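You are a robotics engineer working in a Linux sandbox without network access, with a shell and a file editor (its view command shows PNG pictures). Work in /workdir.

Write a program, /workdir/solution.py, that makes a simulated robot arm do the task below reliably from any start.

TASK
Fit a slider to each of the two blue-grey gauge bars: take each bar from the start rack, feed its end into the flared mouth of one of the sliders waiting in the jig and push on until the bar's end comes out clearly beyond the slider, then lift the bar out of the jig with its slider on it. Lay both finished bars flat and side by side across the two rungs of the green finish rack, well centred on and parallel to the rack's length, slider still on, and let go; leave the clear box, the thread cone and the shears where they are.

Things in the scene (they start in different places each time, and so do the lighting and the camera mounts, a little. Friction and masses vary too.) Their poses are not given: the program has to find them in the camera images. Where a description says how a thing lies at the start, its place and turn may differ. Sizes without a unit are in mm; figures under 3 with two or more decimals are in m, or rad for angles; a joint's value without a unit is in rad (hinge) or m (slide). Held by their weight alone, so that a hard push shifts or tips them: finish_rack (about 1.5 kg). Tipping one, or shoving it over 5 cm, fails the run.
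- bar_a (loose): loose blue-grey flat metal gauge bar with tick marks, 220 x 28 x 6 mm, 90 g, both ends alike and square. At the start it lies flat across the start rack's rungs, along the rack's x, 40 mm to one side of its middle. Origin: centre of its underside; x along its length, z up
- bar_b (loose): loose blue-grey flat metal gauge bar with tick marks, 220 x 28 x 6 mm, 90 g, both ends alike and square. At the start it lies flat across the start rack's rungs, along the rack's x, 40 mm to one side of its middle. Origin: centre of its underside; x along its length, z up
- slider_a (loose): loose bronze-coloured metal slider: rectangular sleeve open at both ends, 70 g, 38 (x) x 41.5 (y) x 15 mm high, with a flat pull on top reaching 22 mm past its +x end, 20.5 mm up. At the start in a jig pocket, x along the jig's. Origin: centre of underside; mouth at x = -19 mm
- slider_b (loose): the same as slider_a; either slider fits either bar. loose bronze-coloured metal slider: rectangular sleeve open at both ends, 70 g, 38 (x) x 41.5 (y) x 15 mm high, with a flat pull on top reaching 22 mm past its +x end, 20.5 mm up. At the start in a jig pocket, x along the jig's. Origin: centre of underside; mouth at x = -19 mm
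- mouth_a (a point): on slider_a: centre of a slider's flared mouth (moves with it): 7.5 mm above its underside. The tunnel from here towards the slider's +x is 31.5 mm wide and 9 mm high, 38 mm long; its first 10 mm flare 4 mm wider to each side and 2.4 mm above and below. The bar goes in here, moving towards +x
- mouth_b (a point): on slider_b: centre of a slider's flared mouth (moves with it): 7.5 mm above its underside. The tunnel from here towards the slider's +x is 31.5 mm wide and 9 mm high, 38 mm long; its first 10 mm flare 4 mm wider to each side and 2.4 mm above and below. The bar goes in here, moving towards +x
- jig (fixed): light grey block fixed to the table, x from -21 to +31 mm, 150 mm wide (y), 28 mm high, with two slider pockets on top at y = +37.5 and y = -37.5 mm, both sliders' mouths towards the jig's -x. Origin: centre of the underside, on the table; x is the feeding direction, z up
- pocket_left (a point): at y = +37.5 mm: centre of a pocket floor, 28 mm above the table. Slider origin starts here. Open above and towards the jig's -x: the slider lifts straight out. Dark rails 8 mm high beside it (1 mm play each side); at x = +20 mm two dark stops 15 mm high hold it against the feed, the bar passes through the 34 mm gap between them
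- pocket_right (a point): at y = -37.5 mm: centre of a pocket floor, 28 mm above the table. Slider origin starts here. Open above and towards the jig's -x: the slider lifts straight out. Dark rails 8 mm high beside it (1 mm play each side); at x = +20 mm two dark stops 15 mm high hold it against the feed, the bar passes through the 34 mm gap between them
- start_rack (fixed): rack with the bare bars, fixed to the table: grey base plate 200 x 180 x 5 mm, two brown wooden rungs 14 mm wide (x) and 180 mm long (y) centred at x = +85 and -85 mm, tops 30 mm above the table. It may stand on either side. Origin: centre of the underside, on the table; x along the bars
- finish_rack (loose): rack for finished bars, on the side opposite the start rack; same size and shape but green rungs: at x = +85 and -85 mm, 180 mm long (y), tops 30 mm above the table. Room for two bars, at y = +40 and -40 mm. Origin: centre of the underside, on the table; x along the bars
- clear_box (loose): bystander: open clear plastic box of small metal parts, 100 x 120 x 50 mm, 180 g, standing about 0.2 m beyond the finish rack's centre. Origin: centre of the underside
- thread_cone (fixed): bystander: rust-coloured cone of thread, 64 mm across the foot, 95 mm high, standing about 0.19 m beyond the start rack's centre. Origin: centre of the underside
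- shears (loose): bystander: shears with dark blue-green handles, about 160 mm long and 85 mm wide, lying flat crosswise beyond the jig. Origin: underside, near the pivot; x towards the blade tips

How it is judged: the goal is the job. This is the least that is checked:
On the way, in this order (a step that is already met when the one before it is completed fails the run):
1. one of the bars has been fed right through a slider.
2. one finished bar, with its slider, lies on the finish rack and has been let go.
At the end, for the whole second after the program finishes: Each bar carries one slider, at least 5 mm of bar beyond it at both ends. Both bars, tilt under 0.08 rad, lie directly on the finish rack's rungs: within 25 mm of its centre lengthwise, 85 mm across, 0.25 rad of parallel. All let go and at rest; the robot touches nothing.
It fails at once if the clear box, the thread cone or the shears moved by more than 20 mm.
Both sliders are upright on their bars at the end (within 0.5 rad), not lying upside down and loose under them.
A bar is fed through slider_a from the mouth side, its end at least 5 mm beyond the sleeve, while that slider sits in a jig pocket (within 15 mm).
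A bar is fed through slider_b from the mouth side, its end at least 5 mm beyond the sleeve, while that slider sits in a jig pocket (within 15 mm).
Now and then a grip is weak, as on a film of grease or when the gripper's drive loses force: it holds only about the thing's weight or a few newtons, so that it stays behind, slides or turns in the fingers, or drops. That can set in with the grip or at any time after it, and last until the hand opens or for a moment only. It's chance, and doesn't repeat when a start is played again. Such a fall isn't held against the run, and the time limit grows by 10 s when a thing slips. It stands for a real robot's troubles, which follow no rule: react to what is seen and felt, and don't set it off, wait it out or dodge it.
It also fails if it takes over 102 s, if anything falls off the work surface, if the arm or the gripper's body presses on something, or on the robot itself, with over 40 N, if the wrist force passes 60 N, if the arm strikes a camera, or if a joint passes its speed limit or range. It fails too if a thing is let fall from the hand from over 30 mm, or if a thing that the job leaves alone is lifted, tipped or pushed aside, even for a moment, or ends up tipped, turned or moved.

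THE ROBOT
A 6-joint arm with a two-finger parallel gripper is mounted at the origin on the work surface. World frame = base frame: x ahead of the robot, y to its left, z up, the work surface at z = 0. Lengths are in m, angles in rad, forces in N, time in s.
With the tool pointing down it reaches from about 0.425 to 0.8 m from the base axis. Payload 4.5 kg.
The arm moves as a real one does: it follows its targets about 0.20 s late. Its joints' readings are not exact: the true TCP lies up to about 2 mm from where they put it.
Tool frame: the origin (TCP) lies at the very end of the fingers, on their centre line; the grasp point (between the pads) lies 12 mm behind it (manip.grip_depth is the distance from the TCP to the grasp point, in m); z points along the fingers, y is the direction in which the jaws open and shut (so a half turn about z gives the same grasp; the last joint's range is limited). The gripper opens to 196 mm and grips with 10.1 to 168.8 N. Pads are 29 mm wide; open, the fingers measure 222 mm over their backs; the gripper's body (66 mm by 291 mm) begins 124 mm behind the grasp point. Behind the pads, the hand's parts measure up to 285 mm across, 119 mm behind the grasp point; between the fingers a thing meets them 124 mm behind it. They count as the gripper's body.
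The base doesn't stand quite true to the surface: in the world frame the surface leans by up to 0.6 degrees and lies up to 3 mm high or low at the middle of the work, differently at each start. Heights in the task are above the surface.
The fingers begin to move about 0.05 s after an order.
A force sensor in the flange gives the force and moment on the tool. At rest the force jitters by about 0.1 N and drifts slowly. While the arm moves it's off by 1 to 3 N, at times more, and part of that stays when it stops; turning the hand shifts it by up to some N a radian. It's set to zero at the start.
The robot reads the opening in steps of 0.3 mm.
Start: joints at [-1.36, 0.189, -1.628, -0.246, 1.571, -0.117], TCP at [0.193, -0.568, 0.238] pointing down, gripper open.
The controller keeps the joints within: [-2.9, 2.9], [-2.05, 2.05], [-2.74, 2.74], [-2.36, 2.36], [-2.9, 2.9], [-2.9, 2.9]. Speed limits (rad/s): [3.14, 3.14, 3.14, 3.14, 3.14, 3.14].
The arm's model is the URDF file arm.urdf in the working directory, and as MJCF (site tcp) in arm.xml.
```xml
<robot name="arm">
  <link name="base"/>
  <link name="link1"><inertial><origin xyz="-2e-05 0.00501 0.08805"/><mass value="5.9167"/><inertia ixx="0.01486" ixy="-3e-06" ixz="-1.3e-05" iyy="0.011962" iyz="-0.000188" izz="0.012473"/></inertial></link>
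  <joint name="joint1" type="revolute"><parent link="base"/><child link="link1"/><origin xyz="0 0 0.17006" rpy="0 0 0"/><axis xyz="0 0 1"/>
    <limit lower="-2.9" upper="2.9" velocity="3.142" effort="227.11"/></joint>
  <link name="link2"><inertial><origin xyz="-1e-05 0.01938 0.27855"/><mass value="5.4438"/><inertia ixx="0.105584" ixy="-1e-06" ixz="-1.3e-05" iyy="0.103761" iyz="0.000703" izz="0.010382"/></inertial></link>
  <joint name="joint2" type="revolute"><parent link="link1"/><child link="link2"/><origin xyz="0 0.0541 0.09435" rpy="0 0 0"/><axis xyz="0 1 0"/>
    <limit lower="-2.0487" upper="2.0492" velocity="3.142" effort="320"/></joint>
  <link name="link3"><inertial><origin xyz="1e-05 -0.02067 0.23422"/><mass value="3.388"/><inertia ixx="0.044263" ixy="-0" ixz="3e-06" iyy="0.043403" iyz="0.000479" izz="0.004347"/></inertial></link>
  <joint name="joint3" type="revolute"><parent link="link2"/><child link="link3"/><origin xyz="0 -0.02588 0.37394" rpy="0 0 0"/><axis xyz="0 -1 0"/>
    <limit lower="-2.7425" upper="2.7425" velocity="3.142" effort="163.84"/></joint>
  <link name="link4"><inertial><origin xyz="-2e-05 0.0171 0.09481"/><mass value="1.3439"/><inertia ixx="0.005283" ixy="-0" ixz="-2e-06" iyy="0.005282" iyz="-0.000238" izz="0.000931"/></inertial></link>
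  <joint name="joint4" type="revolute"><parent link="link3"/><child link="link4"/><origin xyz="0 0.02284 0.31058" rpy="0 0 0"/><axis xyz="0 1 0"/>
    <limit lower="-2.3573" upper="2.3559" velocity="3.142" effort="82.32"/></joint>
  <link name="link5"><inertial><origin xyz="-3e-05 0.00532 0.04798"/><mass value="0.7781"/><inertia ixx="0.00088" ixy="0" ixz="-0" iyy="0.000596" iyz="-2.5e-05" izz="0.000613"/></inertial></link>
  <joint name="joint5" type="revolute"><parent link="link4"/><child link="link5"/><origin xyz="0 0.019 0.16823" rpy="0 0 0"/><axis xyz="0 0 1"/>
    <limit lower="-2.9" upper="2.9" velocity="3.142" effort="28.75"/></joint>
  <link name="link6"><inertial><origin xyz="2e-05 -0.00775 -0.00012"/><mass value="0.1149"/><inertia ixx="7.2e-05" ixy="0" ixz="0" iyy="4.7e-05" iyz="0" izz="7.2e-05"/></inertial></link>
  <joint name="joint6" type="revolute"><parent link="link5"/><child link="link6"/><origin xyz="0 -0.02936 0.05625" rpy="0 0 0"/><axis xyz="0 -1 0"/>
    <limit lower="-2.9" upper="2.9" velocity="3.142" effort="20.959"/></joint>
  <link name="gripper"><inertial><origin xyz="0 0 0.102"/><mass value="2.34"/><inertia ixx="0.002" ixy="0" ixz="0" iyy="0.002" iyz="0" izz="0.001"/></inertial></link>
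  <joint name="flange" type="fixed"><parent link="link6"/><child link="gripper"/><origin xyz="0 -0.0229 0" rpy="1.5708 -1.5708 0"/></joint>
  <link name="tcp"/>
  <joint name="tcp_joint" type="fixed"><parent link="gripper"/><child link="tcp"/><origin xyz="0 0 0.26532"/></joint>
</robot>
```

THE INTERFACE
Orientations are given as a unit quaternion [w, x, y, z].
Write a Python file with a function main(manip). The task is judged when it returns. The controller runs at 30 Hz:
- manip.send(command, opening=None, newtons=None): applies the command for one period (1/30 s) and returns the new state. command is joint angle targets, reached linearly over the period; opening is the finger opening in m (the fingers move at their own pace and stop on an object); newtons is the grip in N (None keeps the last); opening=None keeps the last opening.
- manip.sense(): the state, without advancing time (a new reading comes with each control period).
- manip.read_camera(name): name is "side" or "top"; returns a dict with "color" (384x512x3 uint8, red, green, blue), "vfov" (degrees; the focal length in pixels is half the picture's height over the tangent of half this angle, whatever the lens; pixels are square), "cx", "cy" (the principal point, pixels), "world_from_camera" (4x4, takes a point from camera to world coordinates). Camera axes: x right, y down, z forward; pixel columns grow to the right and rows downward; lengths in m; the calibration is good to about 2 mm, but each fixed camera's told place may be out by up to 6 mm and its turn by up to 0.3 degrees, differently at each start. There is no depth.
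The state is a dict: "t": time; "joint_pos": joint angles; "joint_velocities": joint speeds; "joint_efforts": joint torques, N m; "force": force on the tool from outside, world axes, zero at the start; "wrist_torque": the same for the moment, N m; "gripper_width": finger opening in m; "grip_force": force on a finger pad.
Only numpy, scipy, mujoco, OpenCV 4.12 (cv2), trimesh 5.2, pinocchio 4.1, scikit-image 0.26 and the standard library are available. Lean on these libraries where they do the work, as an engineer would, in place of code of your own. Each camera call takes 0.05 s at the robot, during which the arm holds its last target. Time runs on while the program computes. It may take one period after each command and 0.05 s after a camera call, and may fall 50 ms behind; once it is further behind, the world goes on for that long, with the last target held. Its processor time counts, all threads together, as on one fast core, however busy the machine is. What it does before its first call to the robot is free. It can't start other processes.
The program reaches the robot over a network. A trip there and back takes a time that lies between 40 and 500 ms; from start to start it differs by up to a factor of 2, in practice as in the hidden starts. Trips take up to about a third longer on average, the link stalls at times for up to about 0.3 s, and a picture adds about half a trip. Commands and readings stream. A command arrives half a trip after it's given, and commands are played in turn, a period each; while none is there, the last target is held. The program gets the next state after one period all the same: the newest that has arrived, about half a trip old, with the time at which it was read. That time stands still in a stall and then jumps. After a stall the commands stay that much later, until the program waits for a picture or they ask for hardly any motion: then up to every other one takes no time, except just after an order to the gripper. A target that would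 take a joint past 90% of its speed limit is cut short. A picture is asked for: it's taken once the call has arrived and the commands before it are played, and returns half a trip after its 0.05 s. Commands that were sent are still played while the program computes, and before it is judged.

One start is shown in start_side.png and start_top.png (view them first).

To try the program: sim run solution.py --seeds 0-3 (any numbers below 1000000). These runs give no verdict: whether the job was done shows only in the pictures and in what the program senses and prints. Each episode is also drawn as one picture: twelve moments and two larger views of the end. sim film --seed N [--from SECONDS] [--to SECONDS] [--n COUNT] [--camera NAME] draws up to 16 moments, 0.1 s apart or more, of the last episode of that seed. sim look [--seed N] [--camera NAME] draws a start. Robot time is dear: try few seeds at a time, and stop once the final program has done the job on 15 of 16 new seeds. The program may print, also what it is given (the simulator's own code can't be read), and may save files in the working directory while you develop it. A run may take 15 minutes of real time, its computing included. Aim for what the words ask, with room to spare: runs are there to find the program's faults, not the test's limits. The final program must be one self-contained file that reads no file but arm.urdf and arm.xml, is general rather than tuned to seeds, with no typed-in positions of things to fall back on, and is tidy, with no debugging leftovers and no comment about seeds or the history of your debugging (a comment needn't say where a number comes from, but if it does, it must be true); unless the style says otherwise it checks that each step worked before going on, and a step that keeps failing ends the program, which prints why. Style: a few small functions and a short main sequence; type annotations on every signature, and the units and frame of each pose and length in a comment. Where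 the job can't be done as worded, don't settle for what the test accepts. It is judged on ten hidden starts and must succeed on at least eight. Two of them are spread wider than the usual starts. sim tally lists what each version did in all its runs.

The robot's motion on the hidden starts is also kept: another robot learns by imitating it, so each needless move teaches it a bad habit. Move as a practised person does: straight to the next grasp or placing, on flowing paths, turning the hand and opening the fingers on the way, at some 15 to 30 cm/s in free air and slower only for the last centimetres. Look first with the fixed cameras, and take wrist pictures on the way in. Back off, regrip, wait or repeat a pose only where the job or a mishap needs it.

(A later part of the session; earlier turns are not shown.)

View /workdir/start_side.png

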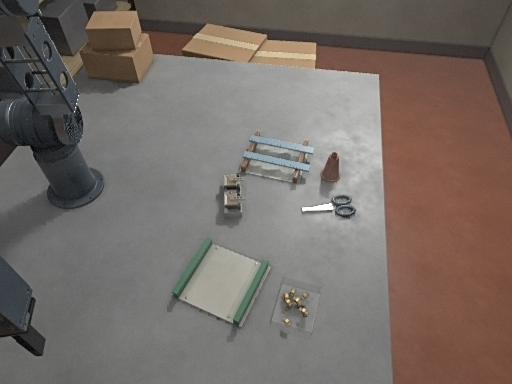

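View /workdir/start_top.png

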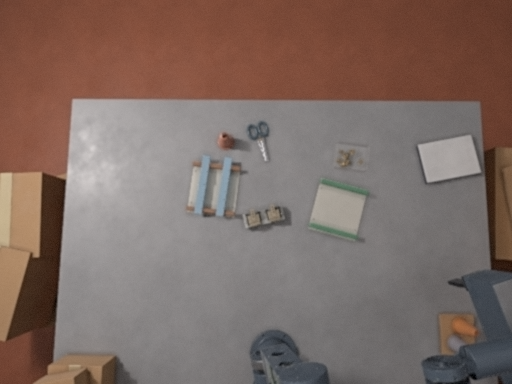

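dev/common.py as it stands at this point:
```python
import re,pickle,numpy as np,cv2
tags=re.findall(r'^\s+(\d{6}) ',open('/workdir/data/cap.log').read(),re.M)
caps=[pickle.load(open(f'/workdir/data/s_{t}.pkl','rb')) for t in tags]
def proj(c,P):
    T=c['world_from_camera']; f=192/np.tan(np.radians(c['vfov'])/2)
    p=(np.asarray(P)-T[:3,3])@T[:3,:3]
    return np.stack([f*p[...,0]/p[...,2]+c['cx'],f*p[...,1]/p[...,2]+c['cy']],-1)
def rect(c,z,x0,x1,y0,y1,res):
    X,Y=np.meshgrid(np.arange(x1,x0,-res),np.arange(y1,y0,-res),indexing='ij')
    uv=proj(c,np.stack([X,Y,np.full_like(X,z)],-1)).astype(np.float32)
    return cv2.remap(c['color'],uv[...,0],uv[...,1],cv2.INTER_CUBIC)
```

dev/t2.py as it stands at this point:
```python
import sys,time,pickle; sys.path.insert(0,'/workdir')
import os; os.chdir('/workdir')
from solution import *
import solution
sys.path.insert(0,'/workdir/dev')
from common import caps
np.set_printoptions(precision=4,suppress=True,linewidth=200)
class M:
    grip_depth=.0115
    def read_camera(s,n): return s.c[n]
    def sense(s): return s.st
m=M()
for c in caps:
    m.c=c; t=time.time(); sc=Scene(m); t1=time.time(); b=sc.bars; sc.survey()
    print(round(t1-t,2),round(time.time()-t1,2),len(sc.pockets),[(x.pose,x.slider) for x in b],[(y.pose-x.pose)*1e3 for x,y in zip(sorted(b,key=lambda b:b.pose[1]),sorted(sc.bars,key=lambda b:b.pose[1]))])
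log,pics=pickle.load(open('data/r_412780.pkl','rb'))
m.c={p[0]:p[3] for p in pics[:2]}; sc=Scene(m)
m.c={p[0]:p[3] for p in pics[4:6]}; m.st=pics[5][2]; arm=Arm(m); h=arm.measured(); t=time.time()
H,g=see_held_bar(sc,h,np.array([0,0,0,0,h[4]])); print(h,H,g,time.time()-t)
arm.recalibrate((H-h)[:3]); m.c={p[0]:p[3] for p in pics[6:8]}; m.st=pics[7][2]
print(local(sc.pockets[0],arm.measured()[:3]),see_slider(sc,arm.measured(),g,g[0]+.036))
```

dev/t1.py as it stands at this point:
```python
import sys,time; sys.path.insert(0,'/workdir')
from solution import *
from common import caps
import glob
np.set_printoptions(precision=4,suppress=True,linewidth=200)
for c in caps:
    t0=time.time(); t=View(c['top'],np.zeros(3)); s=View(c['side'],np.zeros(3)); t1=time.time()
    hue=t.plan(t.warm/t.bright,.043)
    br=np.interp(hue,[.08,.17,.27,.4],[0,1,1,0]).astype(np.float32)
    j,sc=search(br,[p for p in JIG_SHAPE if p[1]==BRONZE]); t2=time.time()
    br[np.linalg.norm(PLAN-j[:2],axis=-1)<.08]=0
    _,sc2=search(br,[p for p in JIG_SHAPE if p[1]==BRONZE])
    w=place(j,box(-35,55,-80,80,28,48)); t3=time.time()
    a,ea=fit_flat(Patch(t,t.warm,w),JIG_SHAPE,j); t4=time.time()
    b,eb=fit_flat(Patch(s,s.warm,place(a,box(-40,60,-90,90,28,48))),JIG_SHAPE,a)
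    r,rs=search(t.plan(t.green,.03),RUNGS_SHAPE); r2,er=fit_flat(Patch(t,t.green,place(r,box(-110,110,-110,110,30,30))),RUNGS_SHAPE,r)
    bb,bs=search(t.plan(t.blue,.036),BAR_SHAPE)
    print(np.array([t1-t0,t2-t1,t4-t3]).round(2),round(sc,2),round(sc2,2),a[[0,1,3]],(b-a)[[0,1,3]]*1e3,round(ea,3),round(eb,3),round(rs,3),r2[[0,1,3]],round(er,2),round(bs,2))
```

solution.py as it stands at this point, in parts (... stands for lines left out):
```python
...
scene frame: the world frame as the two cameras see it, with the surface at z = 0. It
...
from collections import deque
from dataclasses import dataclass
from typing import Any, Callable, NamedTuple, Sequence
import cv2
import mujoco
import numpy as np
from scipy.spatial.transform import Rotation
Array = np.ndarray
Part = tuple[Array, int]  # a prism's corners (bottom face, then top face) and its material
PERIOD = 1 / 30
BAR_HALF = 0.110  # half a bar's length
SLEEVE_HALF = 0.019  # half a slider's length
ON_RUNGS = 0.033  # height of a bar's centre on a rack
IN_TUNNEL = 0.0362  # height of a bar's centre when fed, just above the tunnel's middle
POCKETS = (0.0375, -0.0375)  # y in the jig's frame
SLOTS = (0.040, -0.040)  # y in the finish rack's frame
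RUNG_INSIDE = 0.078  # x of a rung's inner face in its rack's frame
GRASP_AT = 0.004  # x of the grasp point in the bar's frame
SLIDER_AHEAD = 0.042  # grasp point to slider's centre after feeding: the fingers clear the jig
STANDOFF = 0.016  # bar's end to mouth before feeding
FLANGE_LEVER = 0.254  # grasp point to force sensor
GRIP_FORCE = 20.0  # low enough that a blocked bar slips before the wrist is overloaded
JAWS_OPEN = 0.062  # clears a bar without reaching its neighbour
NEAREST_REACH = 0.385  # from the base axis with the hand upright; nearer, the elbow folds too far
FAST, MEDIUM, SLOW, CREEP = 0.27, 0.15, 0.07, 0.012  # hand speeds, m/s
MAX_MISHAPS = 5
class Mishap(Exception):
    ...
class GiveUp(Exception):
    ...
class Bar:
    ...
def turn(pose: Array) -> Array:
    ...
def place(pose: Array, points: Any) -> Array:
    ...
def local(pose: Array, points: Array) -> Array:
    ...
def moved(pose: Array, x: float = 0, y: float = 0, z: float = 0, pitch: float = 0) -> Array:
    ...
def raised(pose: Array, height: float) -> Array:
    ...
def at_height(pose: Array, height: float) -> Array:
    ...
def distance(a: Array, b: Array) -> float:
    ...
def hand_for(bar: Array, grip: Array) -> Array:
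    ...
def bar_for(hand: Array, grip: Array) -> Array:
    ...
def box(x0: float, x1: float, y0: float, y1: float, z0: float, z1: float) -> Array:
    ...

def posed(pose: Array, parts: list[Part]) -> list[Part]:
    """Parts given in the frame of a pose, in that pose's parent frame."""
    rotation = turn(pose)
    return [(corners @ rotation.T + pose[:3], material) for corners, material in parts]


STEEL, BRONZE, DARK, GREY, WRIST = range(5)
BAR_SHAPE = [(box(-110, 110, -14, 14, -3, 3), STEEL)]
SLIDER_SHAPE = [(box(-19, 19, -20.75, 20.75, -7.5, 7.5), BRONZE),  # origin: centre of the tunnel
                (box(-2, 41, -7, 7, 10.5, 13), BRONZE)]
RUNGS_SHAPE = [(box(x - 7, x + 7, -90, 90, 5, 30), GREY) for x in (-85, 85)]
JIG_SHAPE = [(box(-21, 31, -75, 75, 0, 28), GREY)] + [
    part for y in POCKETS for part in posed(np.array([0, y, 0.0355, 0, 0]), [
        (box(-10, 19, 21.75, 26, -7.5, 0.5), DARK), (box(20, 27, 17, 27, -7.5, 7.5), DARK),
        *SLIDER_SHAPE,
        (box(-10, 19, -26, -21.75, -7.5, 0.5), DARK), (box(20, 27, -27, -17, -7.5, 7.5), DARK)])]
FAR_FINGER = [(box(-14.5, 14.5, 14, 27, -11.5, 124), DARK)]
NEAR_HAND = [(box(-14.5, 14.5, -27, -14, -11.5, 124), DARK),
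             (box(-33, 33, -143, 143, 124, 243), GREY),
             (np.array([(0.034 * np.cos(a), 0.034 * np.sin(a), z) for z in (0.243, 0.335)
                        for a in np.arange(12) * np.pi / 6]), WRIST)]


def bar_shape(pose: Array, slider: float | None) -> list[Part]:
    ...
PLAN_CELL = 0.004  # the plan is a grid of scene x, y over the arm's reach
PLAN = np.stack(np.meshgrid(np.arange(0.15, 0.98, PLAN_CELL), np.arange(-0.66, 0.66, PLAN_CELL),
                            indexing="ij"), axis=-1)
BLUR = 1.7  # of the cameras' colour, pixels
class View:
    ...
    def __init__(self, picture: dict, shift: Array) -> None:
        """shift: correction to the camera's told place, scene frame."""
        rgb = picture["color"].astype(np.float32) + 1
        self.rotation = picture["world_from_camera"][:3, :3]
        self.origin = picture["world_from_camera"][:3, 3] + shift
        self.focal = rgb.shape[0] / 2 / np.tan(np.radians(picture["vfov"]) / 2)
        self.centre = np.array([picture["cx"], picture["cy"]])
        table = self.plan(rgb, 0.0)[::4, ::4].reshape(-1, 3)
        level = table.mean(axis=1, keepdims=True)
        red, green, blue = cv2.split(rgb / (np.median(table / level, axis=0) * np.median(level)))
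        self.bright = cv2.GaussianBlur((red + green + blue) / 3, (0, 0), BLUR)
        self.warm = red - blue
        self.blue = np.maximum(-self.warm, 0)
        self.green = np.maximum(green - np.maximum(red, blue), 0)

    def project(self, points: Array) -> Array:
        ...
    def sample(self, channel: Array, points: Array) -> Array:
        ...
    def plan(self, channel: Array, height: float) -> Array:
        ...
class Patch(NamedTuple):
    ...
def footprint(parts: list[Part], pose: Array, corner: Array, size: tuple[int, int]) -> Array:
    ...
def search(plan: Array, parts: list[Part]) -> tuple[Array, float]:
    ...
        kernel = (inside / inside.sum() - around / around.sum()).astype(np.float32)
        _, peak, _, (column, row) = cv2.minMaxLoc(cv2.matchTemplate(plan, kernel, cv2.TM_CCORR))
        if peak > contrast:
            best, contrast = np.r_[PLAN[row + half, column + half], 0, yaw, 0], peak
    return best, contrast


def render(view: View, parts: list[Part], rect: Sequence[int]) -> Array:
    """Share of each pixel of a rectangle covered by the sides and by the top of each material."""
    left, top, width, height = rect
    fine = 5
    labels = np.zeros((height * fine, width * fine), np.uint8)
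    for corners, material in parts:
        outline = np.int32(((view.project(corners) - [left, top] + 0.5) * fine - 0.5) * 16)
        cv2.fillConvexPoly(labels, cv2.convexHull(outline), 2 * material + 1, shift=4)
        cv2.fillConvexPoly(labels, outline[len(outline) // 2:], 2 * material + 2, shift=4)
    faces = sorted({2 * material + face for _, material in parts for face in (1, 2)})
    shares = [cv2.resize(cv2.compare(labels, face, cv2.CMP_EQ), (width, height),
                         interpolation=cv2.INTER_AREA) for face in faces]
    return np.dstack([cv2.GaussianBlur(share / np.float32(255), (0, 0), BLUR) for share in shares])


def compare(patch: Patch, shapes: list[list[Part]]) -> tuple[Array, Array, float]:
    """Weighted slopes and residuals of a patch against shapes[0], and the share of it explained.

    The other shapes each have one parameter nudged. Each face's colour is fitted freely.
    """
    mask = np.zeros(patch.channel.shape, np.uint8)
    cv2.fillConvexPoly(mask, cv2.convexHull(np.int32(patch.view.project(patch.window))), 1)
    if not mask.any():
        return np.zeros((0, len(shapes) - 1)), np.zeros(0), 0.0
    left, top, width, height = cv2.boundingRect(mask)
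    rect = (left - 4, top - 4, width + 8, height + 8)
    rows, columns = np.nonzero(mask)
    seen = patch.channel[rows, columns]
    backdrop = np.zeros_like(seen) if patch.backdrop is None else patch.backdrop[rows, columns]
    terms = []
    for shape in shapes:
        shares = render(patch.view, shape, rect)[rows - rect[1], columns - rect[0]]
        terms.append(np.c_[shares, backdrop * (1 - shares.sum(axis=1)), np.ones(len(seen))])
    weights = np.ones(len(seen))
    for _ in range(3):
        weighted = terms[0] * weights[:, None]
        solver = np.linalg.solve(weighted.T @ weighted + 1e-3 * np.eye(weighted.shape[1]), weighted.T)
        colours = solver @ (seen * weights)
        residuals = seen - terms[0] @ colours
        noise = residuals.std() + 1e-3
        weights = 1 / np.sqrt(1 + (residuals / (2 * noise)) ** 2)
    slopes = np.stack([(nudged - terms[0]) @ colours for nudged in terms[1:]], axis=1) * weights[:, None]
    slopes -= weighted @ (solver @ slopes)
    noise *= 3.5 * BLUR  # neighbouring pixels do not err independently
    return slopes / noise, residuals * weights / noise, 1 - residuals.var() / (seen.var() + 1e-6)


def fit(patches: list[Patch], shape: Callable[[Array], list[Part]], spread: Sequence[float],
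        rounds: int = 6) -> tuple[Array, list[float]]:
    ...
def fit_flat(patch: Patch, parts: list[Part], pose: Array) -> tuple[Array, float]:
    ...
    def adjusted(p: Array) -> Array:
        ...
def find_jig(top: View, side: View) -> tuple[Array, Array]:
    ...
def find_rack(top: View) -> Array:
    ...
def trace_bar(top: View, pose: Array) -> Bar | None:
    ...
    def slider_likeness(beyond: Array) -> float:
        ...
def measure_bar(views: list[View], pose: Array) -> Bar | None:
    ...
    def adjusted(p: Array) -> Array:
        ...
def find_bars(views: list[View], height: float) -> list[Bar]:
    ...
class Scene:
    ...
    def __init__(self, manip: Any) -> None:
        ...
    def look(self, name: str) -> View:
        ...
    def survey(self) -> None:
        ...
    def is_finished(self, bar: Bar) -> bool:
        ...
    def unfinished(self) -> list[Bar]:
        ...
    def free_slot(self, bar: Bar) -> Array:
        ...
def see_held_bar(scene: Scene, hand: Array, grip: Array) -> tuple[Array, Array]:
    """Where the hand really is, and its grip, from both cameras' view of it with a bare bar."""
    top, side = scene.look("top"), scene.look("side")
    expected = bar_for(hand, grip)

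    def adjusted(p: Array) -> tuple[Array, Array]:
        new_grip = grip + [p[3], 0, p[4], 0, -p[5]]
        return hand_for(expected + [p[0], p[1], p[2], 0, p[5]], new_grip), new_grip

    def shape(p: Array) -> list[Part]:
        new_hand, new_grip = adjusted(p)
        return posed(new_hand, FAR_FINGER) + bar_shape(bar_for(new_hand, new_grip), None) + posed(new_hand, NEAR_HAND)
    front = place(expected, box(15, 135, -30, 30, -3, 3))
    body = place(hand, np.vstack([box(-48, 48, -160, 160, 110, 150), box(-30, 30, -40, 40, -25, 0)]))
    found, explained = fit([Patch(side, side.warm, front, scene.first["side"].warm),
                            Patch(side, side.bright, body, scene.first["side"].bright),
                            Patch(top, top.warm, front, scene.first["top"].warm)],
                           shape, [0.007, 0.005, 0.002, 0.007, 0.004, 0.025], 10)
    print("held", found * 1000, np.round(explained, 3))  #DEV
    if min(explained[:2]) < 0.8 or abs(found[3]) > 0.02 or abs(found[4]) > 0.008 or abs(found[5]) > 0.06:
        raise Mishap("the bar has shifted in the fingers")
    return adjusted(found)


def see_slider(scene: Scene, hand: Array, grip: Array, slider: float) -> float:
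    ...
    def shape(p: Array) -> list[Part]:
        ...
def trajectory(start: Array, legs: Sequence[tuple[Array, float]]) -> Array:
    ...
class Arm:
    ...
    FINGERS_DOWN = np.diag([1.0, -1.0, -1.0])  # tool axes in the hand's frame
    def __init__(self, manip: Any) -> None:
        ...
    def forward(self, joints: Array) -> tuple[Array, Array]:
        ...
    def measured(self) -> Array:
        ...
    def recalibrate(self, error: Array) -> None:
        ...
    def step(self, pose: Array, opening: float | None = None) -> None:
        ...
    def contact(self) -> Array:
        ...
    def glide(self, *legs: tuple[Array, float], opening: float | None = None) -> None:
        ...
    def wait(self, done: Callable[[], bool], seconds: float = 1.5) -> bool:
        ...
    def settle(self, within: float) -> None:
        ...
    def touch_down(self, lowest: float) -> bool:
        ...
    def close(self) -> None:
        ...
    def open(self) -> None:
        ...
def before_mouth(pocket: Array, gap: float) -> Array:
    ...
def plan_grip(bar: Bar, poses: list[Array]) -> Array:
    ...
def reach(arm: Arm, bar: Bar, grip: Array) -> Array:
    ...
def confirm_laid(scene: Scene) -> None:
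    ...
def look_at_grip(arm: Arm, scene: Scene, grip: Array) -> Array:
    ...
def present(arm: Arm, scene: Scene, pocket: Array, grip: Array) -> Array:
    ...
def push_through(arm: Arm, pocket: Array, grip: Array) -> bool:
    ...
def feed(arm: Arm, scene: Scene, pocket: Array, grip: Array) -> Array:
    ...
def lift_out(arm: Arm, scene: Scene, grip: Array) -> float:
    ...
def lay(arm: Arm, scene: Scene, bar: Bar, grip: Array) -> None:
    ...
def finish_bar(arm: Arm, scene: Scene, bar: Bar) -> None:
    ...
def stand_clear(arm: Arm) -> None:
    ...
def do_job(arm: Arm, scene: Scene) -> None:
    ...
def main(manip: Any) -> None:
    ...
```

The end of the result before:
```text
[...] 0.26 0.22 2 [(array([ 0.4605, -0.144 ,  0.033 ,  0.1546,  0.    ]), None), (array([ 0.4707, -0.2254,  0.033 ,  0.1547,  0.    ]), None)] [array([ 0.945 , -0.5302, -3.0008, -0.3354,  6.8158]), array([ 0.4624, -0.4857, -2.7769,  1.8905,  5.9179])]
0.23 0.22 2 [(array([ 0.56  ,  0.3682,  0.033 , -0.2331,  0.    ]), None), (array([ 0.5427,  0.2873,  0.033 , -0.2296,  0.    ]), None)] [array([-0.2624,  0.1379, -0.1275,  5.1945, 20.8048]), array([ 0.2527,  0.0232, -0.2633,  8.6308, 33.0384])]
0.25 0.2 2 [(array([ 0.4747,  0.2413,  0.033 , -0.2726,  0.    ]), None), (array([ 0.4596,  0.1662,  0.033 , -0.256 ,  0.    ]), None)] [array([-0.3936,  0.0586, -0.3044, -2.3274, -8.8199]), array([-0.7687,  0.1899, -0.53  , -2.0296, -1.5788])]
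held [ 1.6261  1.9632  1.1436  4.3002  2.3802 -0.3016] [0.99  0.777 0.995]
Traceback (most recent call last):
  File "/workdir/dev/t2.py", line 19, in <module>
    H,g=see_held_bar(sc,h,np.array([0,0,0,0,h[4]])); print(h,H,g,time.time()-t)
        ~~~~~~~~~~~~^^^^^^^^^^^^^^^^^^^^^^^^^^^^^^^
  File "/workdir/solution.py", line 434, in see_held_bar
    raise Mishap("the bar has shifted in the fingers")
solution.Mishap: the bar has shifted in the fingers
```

```bash
cd /workdir; cat > dev/dbg.py <<'E'
import sys,time,pickle,os; sys.path.insert(0,'/workdir'); sys.path.insert(0,'/workdir/dev'); os.chdir('/workdir')
from solution import *
import solution
np.set_printoptions(precision=4,suppress=True,linewidth=200)
class M:
    grip_depth=.0115
    def read_camera(s,n): return s.c[n]
    def sense(s): return s.st
TILES=[]; _fit=solution.fit
def fit_dbg(patches,shape,spread,rounds=6):
    f,e=_fit(patches,shape,spread,rounds)
    for p in patches:
        mask=np.zeros(p.channel.shape,np.uint8); cv2.fillConvexPoly(mask,cv2.convexHull(np.int32(p.view.project(p.window))),1)
        if not mask.any(): continue
        l,t,w,h=cv2.boundingRect(mask); rect=(l-4,t-4,w+8,h+8); r,c=np.nonzero(mask); y=p.channel[r,c]
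        sh=render(p.view,shape(f),rect)[r-rect[1],c-rect[0]]; b=0*y if p.backdrop is None else p.backdrop[r,c]
        A=np.c_[sh,b*(1-sh.sum(1)),np.ones(len(y))]; co=np.linalg.solve(A.T@A+1e-3*np.eye(A.shape[1]),A.T@y); n=max(w,h); ims=[]
        for z,mid in ((y,y.mean()),(A@co,y.mean()),(y-A@co,0)):
            im=np.zeros((n,n),np.uint8); im[r-t,c-l]=(128+(z-mid)*50/y.std()).clip(0,255); ims.append(cv2.resize(im,(220,220),interpolation=cv2.INTER_NEAREST))
        TILES.append(np.hstack(ims))
    return f,e
def show(cols=3):
    T=TILES+[0*TILES[0]]*(-len(TILES)%cols); cv2.imwrite('pics/z.png',np.vstack([np.hstack(T[i:i+cols]) for i in range(0,len(T),cols)]))
def on(): solution.fit=fit_dbg
def off(): solution.fit=_fit
E
cat > dev/t3.py <<'E'
from dbg import *
from common import caps
m=M()
log,pics=pickle.load(open('data/r_412780.pkl','rb'))
m.c={p[0]:p[3] for p in pics[:2]}; sc=Scene(m)
m.c={p[0]:p[3] for p in pics[4:6]}; m.st=pics[5][2]; arm=Arm(m); h=arm.measured(); on()
try: H,g=see_held_bar(sc,h,np.array([0,0,0,0,h[4]]))
except Mishap: pass
for i in (5,7):
    off(); m.c=caps[i]; sc=Scene(m); V=[sc.look('top'),sc.look('side')]
    for z in (0.02,.033,.045): print([b.pose for b in find_bars(V,z)])
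    on(); find_bars(V,.02)
show()
E
OMP_NUM_THREADS=1 python dev/t3.py
```

View /workdir/pics/z.png

```text
held [ 1.6261  1.9632  1.1436  4.3002  2.3802 -0.3016] [0.99  0.777 0.995]
[array([ 0.5986, -0.2891,  0.0255, -0.1318,  0.0034]), array([ 0.5763, -0.3672,  0.0232, -0.1248,  0.003 ])]
[array([ 0.5984, -0.2892,  0.0258, -0.1326,  0.0003]), array([ 0.5763, -0.3673,  0.0235, -0.1252,  0.0008])]
[array([ 0.5986, -0.2891,  0.0257, -0.1303,  0.0087]), array([ 0.5763, -0.3672,  0.0233, -0.1248,  0.0032])]
[array([ 0.4672, -0.1976,  0.0253, -0.1314,  0.0055]), array([ 0.4632, -0.2773,  0.0244, -0.179 ,  0.0089])]
[array([ 0.4674, -0.1976,  0.0254, -0.1312,  0.0066]), array([ 0.4634, -0.2774,  0.0247, -0.1806,  0.0035])]
[array([ 0.4677, -0.1971,  0.0282, -0.1324, -0.005 ]), array([ 0.4633, -0.2774,  0.0249, -0.1803,  0.0048])]
```

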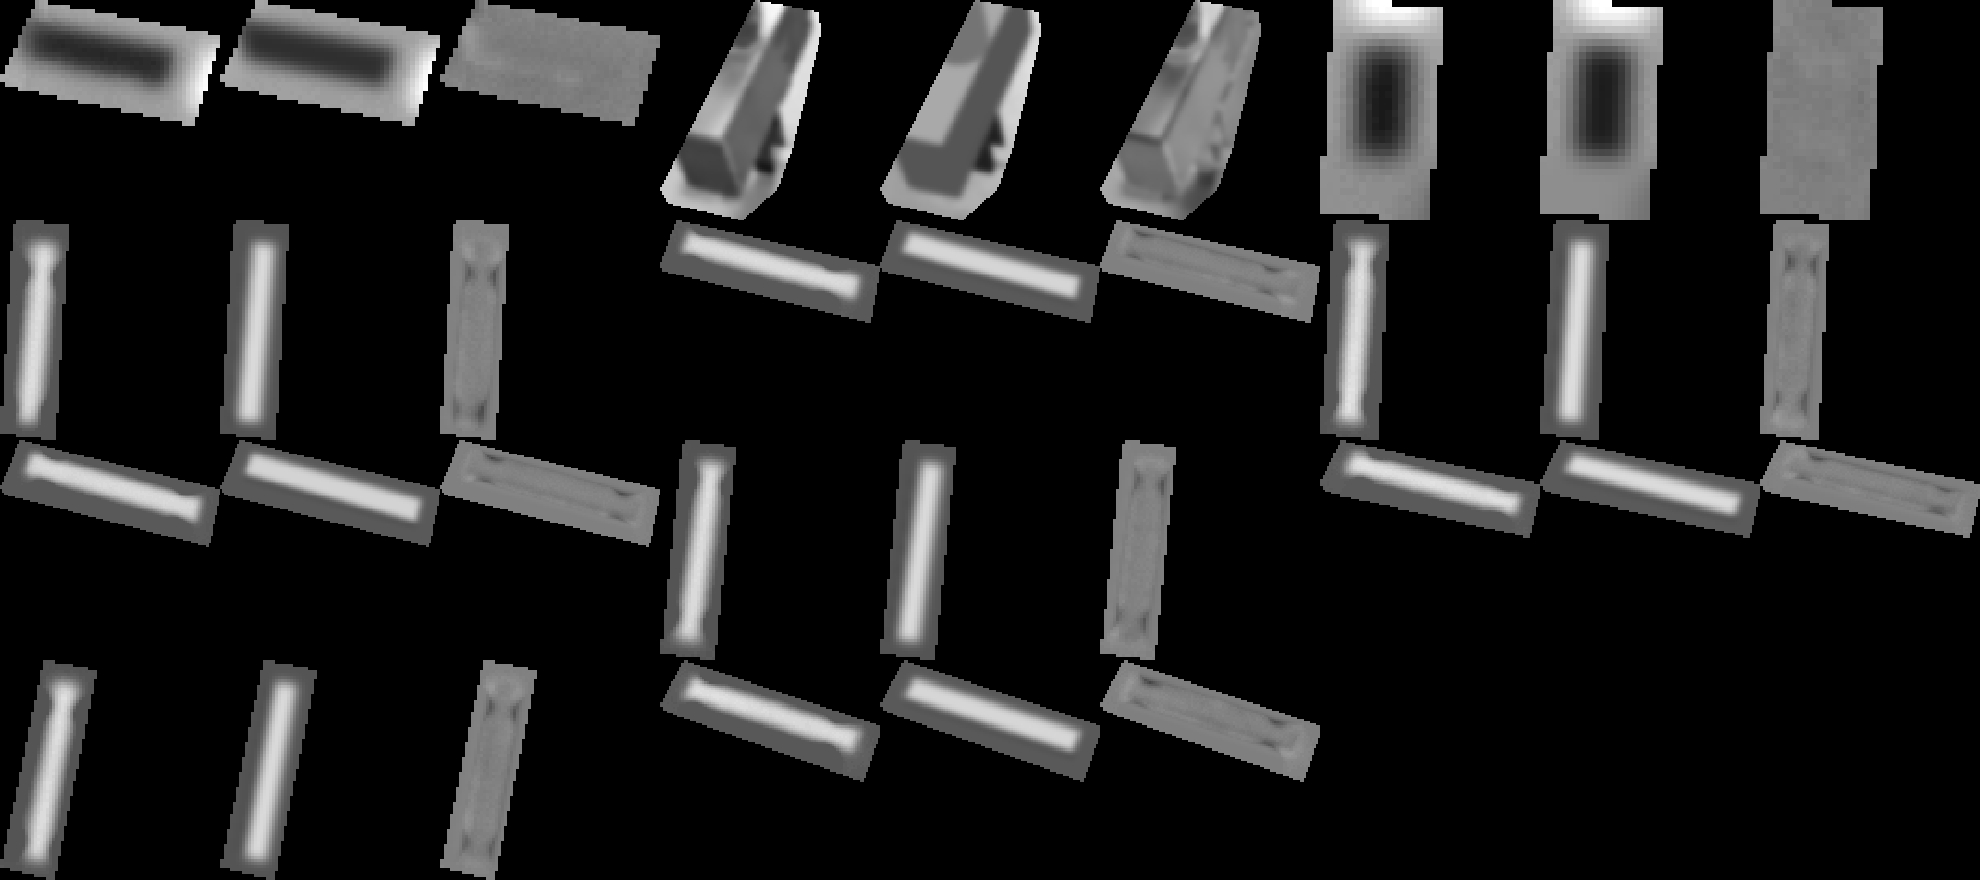

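```bash
cd /workdir; python - <<'E'
s=open('solution.py').read()
a=s.index('def render('); b=s.index('def compare(')
s=s[:a]+'''def render(view: View, parts: list[Part], rect: Sequence[int]) -> Array:
    """Layers over a rectangle of pixels: how much each material shows (sides at half strength),
    and last how much of the background does."""
    left, top, width, height = rect
    fine = 5
    labels = np.zeros((height * fine, width * fine), np.uint8)
    for corners, material in parts:
        outline = np.int32(((view.project(corners) - [left, top] + 0.5) * fine - 0.5) * 16)
        cv2.fillConvexPoly(labels, cv2.convexHull(outline), 2 * material + 1, shift=4)
        cv2.fillConvexPoly(labels, outline[len(outline) // 2:], 2 * material + 2, shift=4)
    tables = [np.roll(np.uint8([128, 255] + [0] * 254), 2 * material + 1)
              for material in sorted({material for _, material in parts})] + [np.uint8([255] + [0] * 255)]
    layers = [cv2.resize(cv2.LUT(labels, table), (width, height), interpolation=cv2.INTER_AREA) for table in tables]
    return np.dstack([cv2.GaussianBlur(layer / np.float32(255), (0, 0), BLUR) for layer in layers])


'''+s[b:]
s=s.replace('''        shares = render(patch.view, shape, rect)[rows - rect[1], columns - rect[0]]
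        terms.append(np.c_[shares, backdrop * (1 - shares.sum(axis=1)), np.ones(len(seen))])
''','''        layers = render(patch.view, shape, rect)[rows - rect[1], columns - rect[0]]
        terms.append(np.c_[layers[:, :-1], backdrop * layers[:, -1], np.ones(len(seen))])
''').replace("Each face's colour","Each material's colour")
s=s.replace("STEEL, BRONZE, DARK, GREY, WRIST = range(5)","STEEL, BRONZE, DARK, GREY, LID, WRIST = range(6)")
s=s.replace("(box(-33, 33, -143, 143, 124, 243), GREY),","(box(-33, 33, -143, 143, 124, 243), GREY), (box(-33, 33, -143, 143, 243, 243), LID),")
s=s.replace('''        self.warm = red''','''        self.shade = np.minimum(self.bright, 0.9)  # without the glare
        self.warm = red''').replace('Patch(side, side.bright, body, scene.first["side"].bright)','Patch(side, side.shade, body, scene.first["side"].shade)').replace("min(explained[:2]) < 0.8","explained[0] < 0.8 or explained[1] < 0.5")
open('solution.py','w').write(s)
s=open('dev/dbg.py').read().replace("np.c_[sh,b*(1-sh.sum(1))","np.c_[sh[:,:-1],b*sh[:,-1]"); open('dev/dbg.py','w').write(s)
E
OMP_NUM_THREADS=1 python dev/t2.py | cut -c1-12,130-; OMP_NUM_THREADS=1 python dev/t2.py | tail -4;  cd dev; python t1.py; cd ..; cat > dev/t4.py <<'E'
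from dbg import *
from scipy.optimize import minimize
m=M()
log,pics=pickle.load(open('data/r_412780.pkl','rb'))
m.c={p[0]:p[3] for p in pics[:2]}; sc=Scene(m)
m.c={p[0]:p[3] for p in pics[4:6]}; m.st=pics[5][2]; arm=Arm(m); h=arm.measured()
base=list(NEAR_HAND)
for w,top,bot,fw,ft in [(143,243,124,14.5,27),(145.5,243,124,14.5,27),(143,248,124,14.5,27),(143,238,124,14.5,27),(143,243,120,14.5,27),(143,243,124,16,27),(143,243,124,14.5,33),(145.5,240,124,15,31)]:
    solution.NEAR_HAND[:3]=[(box(-fw,fw,-ft,-14,-11.5,124),DARK),(box(-33,33,-w,w,bot,top),GREY),(box(-33,33,-w,w,top,top),LID)]; solution.FAR_FINGER[:]=[(box(-fw,fw,14,ft,-11.5,124),DARK)]
    print(w,top,bot,fw,ft,end=' '); see_held_bar(sc,h,np.array([0,0,0,0,h[4]]))
E
python dev/t4.py
```

```text
0.34 0.37 2  None)] [array([-1.0558, -1.2824,  6.8322, -1.4203,  0.4271]), array([-1.1058, -0.9639,  4.485 , -2.4002, -3.4176])]
0.33 0.34 2  None)] [array([ 0.1511, -0.3103, -1.8233, -5.8675, 13.2999]), array([-1.1823, -0.4216, -1.0239, -2.4697,  6.1293])]
0.28 0.2 2 [None)] [array([-0.7066, -0.4882,  3.211 ,  1.0865, -6.2195]), array([-1.3145, -0.8781,  4.2011,  0.7858,  0.2928])]
0.2 0.19 2 [None)] [array([ -0.1889,   2.2867,   5.6915,   1.337 , -13.9915]), array([ -0.0343,   1.869 ,   5.7121,   2.7135, -10.7981])]
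0.19 0.22 2  None)] [array([ -1.5539,  -0.0056,   1.7935,  -4.6471, -14.4427]), array([-1.2064, -0.3758,  3.0967, -2.1204, -8.8402])]
0.21 0.21 2  None)] [array([ 1.5181, -1.3295, -4.9206,  4.3043, -3.8011]), array([-0.4215, -0.5925, -3.1269,  0.4814,  1.5431])]
0.19 0.19 2  None)] [array([  0.9606,  -0.5427,   4.3435,  -3.5319, -13.356 ]), array([ 1.5922, -0.7489,  3.8133,  4.1739, 23.2508])]
0.18 0.23 2  None)] [array([ 0.0421, -0.819 , -3.662 ,  1.6294,  7.2275]), array([-0.1426, -0.3179, -2.9278, -0.505 ,  4.2263])]
0.2 0.23 2 [ray([ -1.1822,   0.4852,  -3.0713, -12.6545, -53.3561]), array([-0.6706,  0.1501, -0.8764, -0.6879, -3.3421])]
0.24 0.2 2 [None)] [array([ 0.5163,  0.1955,  0.0608, -1.0105,  2.0779]), array([-0.2567,  0.0839,  0.6511, -0.5173,  0.7377])]
0.2 0.23 2 [None)] [array([-0.0557, -0.3796,  1.7321,  8.2083, 36.8031]), array([-0.4642,  0.0559,  0.7174,  4.0658, 16.0555])]
0.21 0.24 2  None)] [array([-0.5094,  0.0443,  0.8939, -1.1129, -9.0363]), array([-0.5292, -0.0604,  1.1202,  1.0454,  0.4338])]
held [ 1.415
[ 0.3921 -0.3503112793
loaded [ 1.1
[-0.0379  0.
held [ 1.4157  2.1629  2.4173  3.6692  0.5697 -1.0902] [0.986 0.768 0.993]
[ 0.3921 -0.1346  0.0355 -0.0523  0.0166] [ 0.3971 -0.1326  0.0385 -0.0523  0.0166] [0.0037 0.     0.0006 0.     0.0177] 0.5238010883331299
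loaded [ 1.1022 -7.2332  2.1258] [0.942]
[-0.0379  0.0024  0.0022] 0.04069283018857742
[0.04 0.05 0.03] 0.8 0.36 [0.5513 0.1006 0.5285] [-8.4978  0.0876 10.0147] 0.993 0.972 0.096 [ 0.4848 -0.1657  0.132 ] 0.98 0.18
[0.02 0.05 0.02] 0.7 0.4 [ 0.6472 -0.0581  0.0798] [  6.9482 -14.2354 -18.4917] 0.985 0.991 0.104 [ 0.5558  0.4143 -0.0537] 0.95 0.2
[0.02 0.05 0.02] 0.78 0.36 [ 0.5408 -0.1051 -0.0545] [-0.1898  0.5225  7.834 ] 0.99 0.978 0.102 [ 0.4529 -0.3471 -0.2684] 0.98 0.21
[0.02 0.05 0.02] 0.81 0.39 [0.5017 0.0722 0.0484] [ 4.2692 -1.966  -5.762 ] 0.994 0.984 0.124 [ 0.4287  0.3566 -0.2032] 0.98 0.15
[0.02 0.05 0.02] 0.81 0.38 [ 0.6748 -0.0836  0.131 ] [ 2.1791  0.9742 -1.5434] 0.988 0.988 0.105 [ 0.4893 -0.3413 -0.1998] 0.98 0.16
[0.02 0.03 0.02] 0.8 0.38 [ 0.586  -0.121   0.1619] [ 1.4575 -1.0121  2.1553] 0.992 0.989 0.122 [ 0.5562  0.2605 -0.2787] 0.97 0.18
[0.02 0.03 0.01] 0.73 0.39 [ 0.5341  0.0315 -0.1097] [  2.7862   7.7707 -11.0931] 0.989 0.969 0.082 [ 0.4395 -0.2406 -0.0972] 0.97 0.18
[0.02 0.03 0.01] 0.79 0.37 [ 0.6272 -0.0164  0.2135] [-3.4679  4.4813  5.0596] 0.993 0.976 0.121 [0.4984 0.2861 0.1997] 0.98 0.17
[0.02 0.03 0.01] 0.8 0.38 [ 0.6069 -0.0734 -0.2488] [-1.6911 -4.2499  1.9412] 0.993 0.982 0.109 [ 0.5508 -0.2915 -0.0798] 0.98 0.17
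[0.02 0.03 0.01] 0.7 0.37 [ 0.5483  0.0234 -0.0803] [-9.685  -0.4374 -2.5807] 0.975 0.969 0.096 [0.5975 0.3488 0.2525] 0.96 0.2
[0.02 0.03 0.01] 0.77 0.4 [ 0.6201  0.0786 -0.2435] [-3.0941 11.2486  9.7996] 0.99 0.977 0.104 [ 0.4512 -0.2616  0.2033] 0.98 0.17
[0.02 0.03 0.02] 0.76 0.35 [ 0.5036 -0.094   0.3262] [ 8.3443  0.7756 -9.6352] 0.985 0.98 0.085 [ 0.4312 -0.2999 -0.2198] 0.98 0.19
143 243 124 14.5 27 held [ 1.4157  2.1629  2.4173  3.6692  0.5697 -1.0902] [0.986 0.768 0.993]
145.5 243 124 14.5 27 held [ 1.5382  2.2466  1.9189  4.049   2.609  -6.7134] [0.987 0.759 0.994]
143 248 124 14.5 27 held [ 1.5264  2.1888  1.766   3.7925  0.0276 -8.9058] [0.987 0.775 0.994]
143 238 124 14.5 27 held [1.526  2.1151 2.9486 3.7429 2.7031 2.8056] [0.987 0.752 0.993]
143 243 120 14.5 27 held [ 1.4749  2.2348  1.7794  3.2781  1.2343 -8.8228] [0.985 0.77  0.993]
143 243 124 16 27 held [ 1.5362  2.1481  2.1137  3.0826  0.2646 -5.0874] [0.987 0.771 0.992]
143 243 124 14.5 33 held [ 1.6066  2.1984  1.9852  3.1624  0.6024 -6.4377] [0.985 0.768 0.993]
145.5 240 124 15 31 held [ 1.4992  2.2191  2.0384  3.6904  3.2531 -5.5314] [0.987 0.755 0.993]
```

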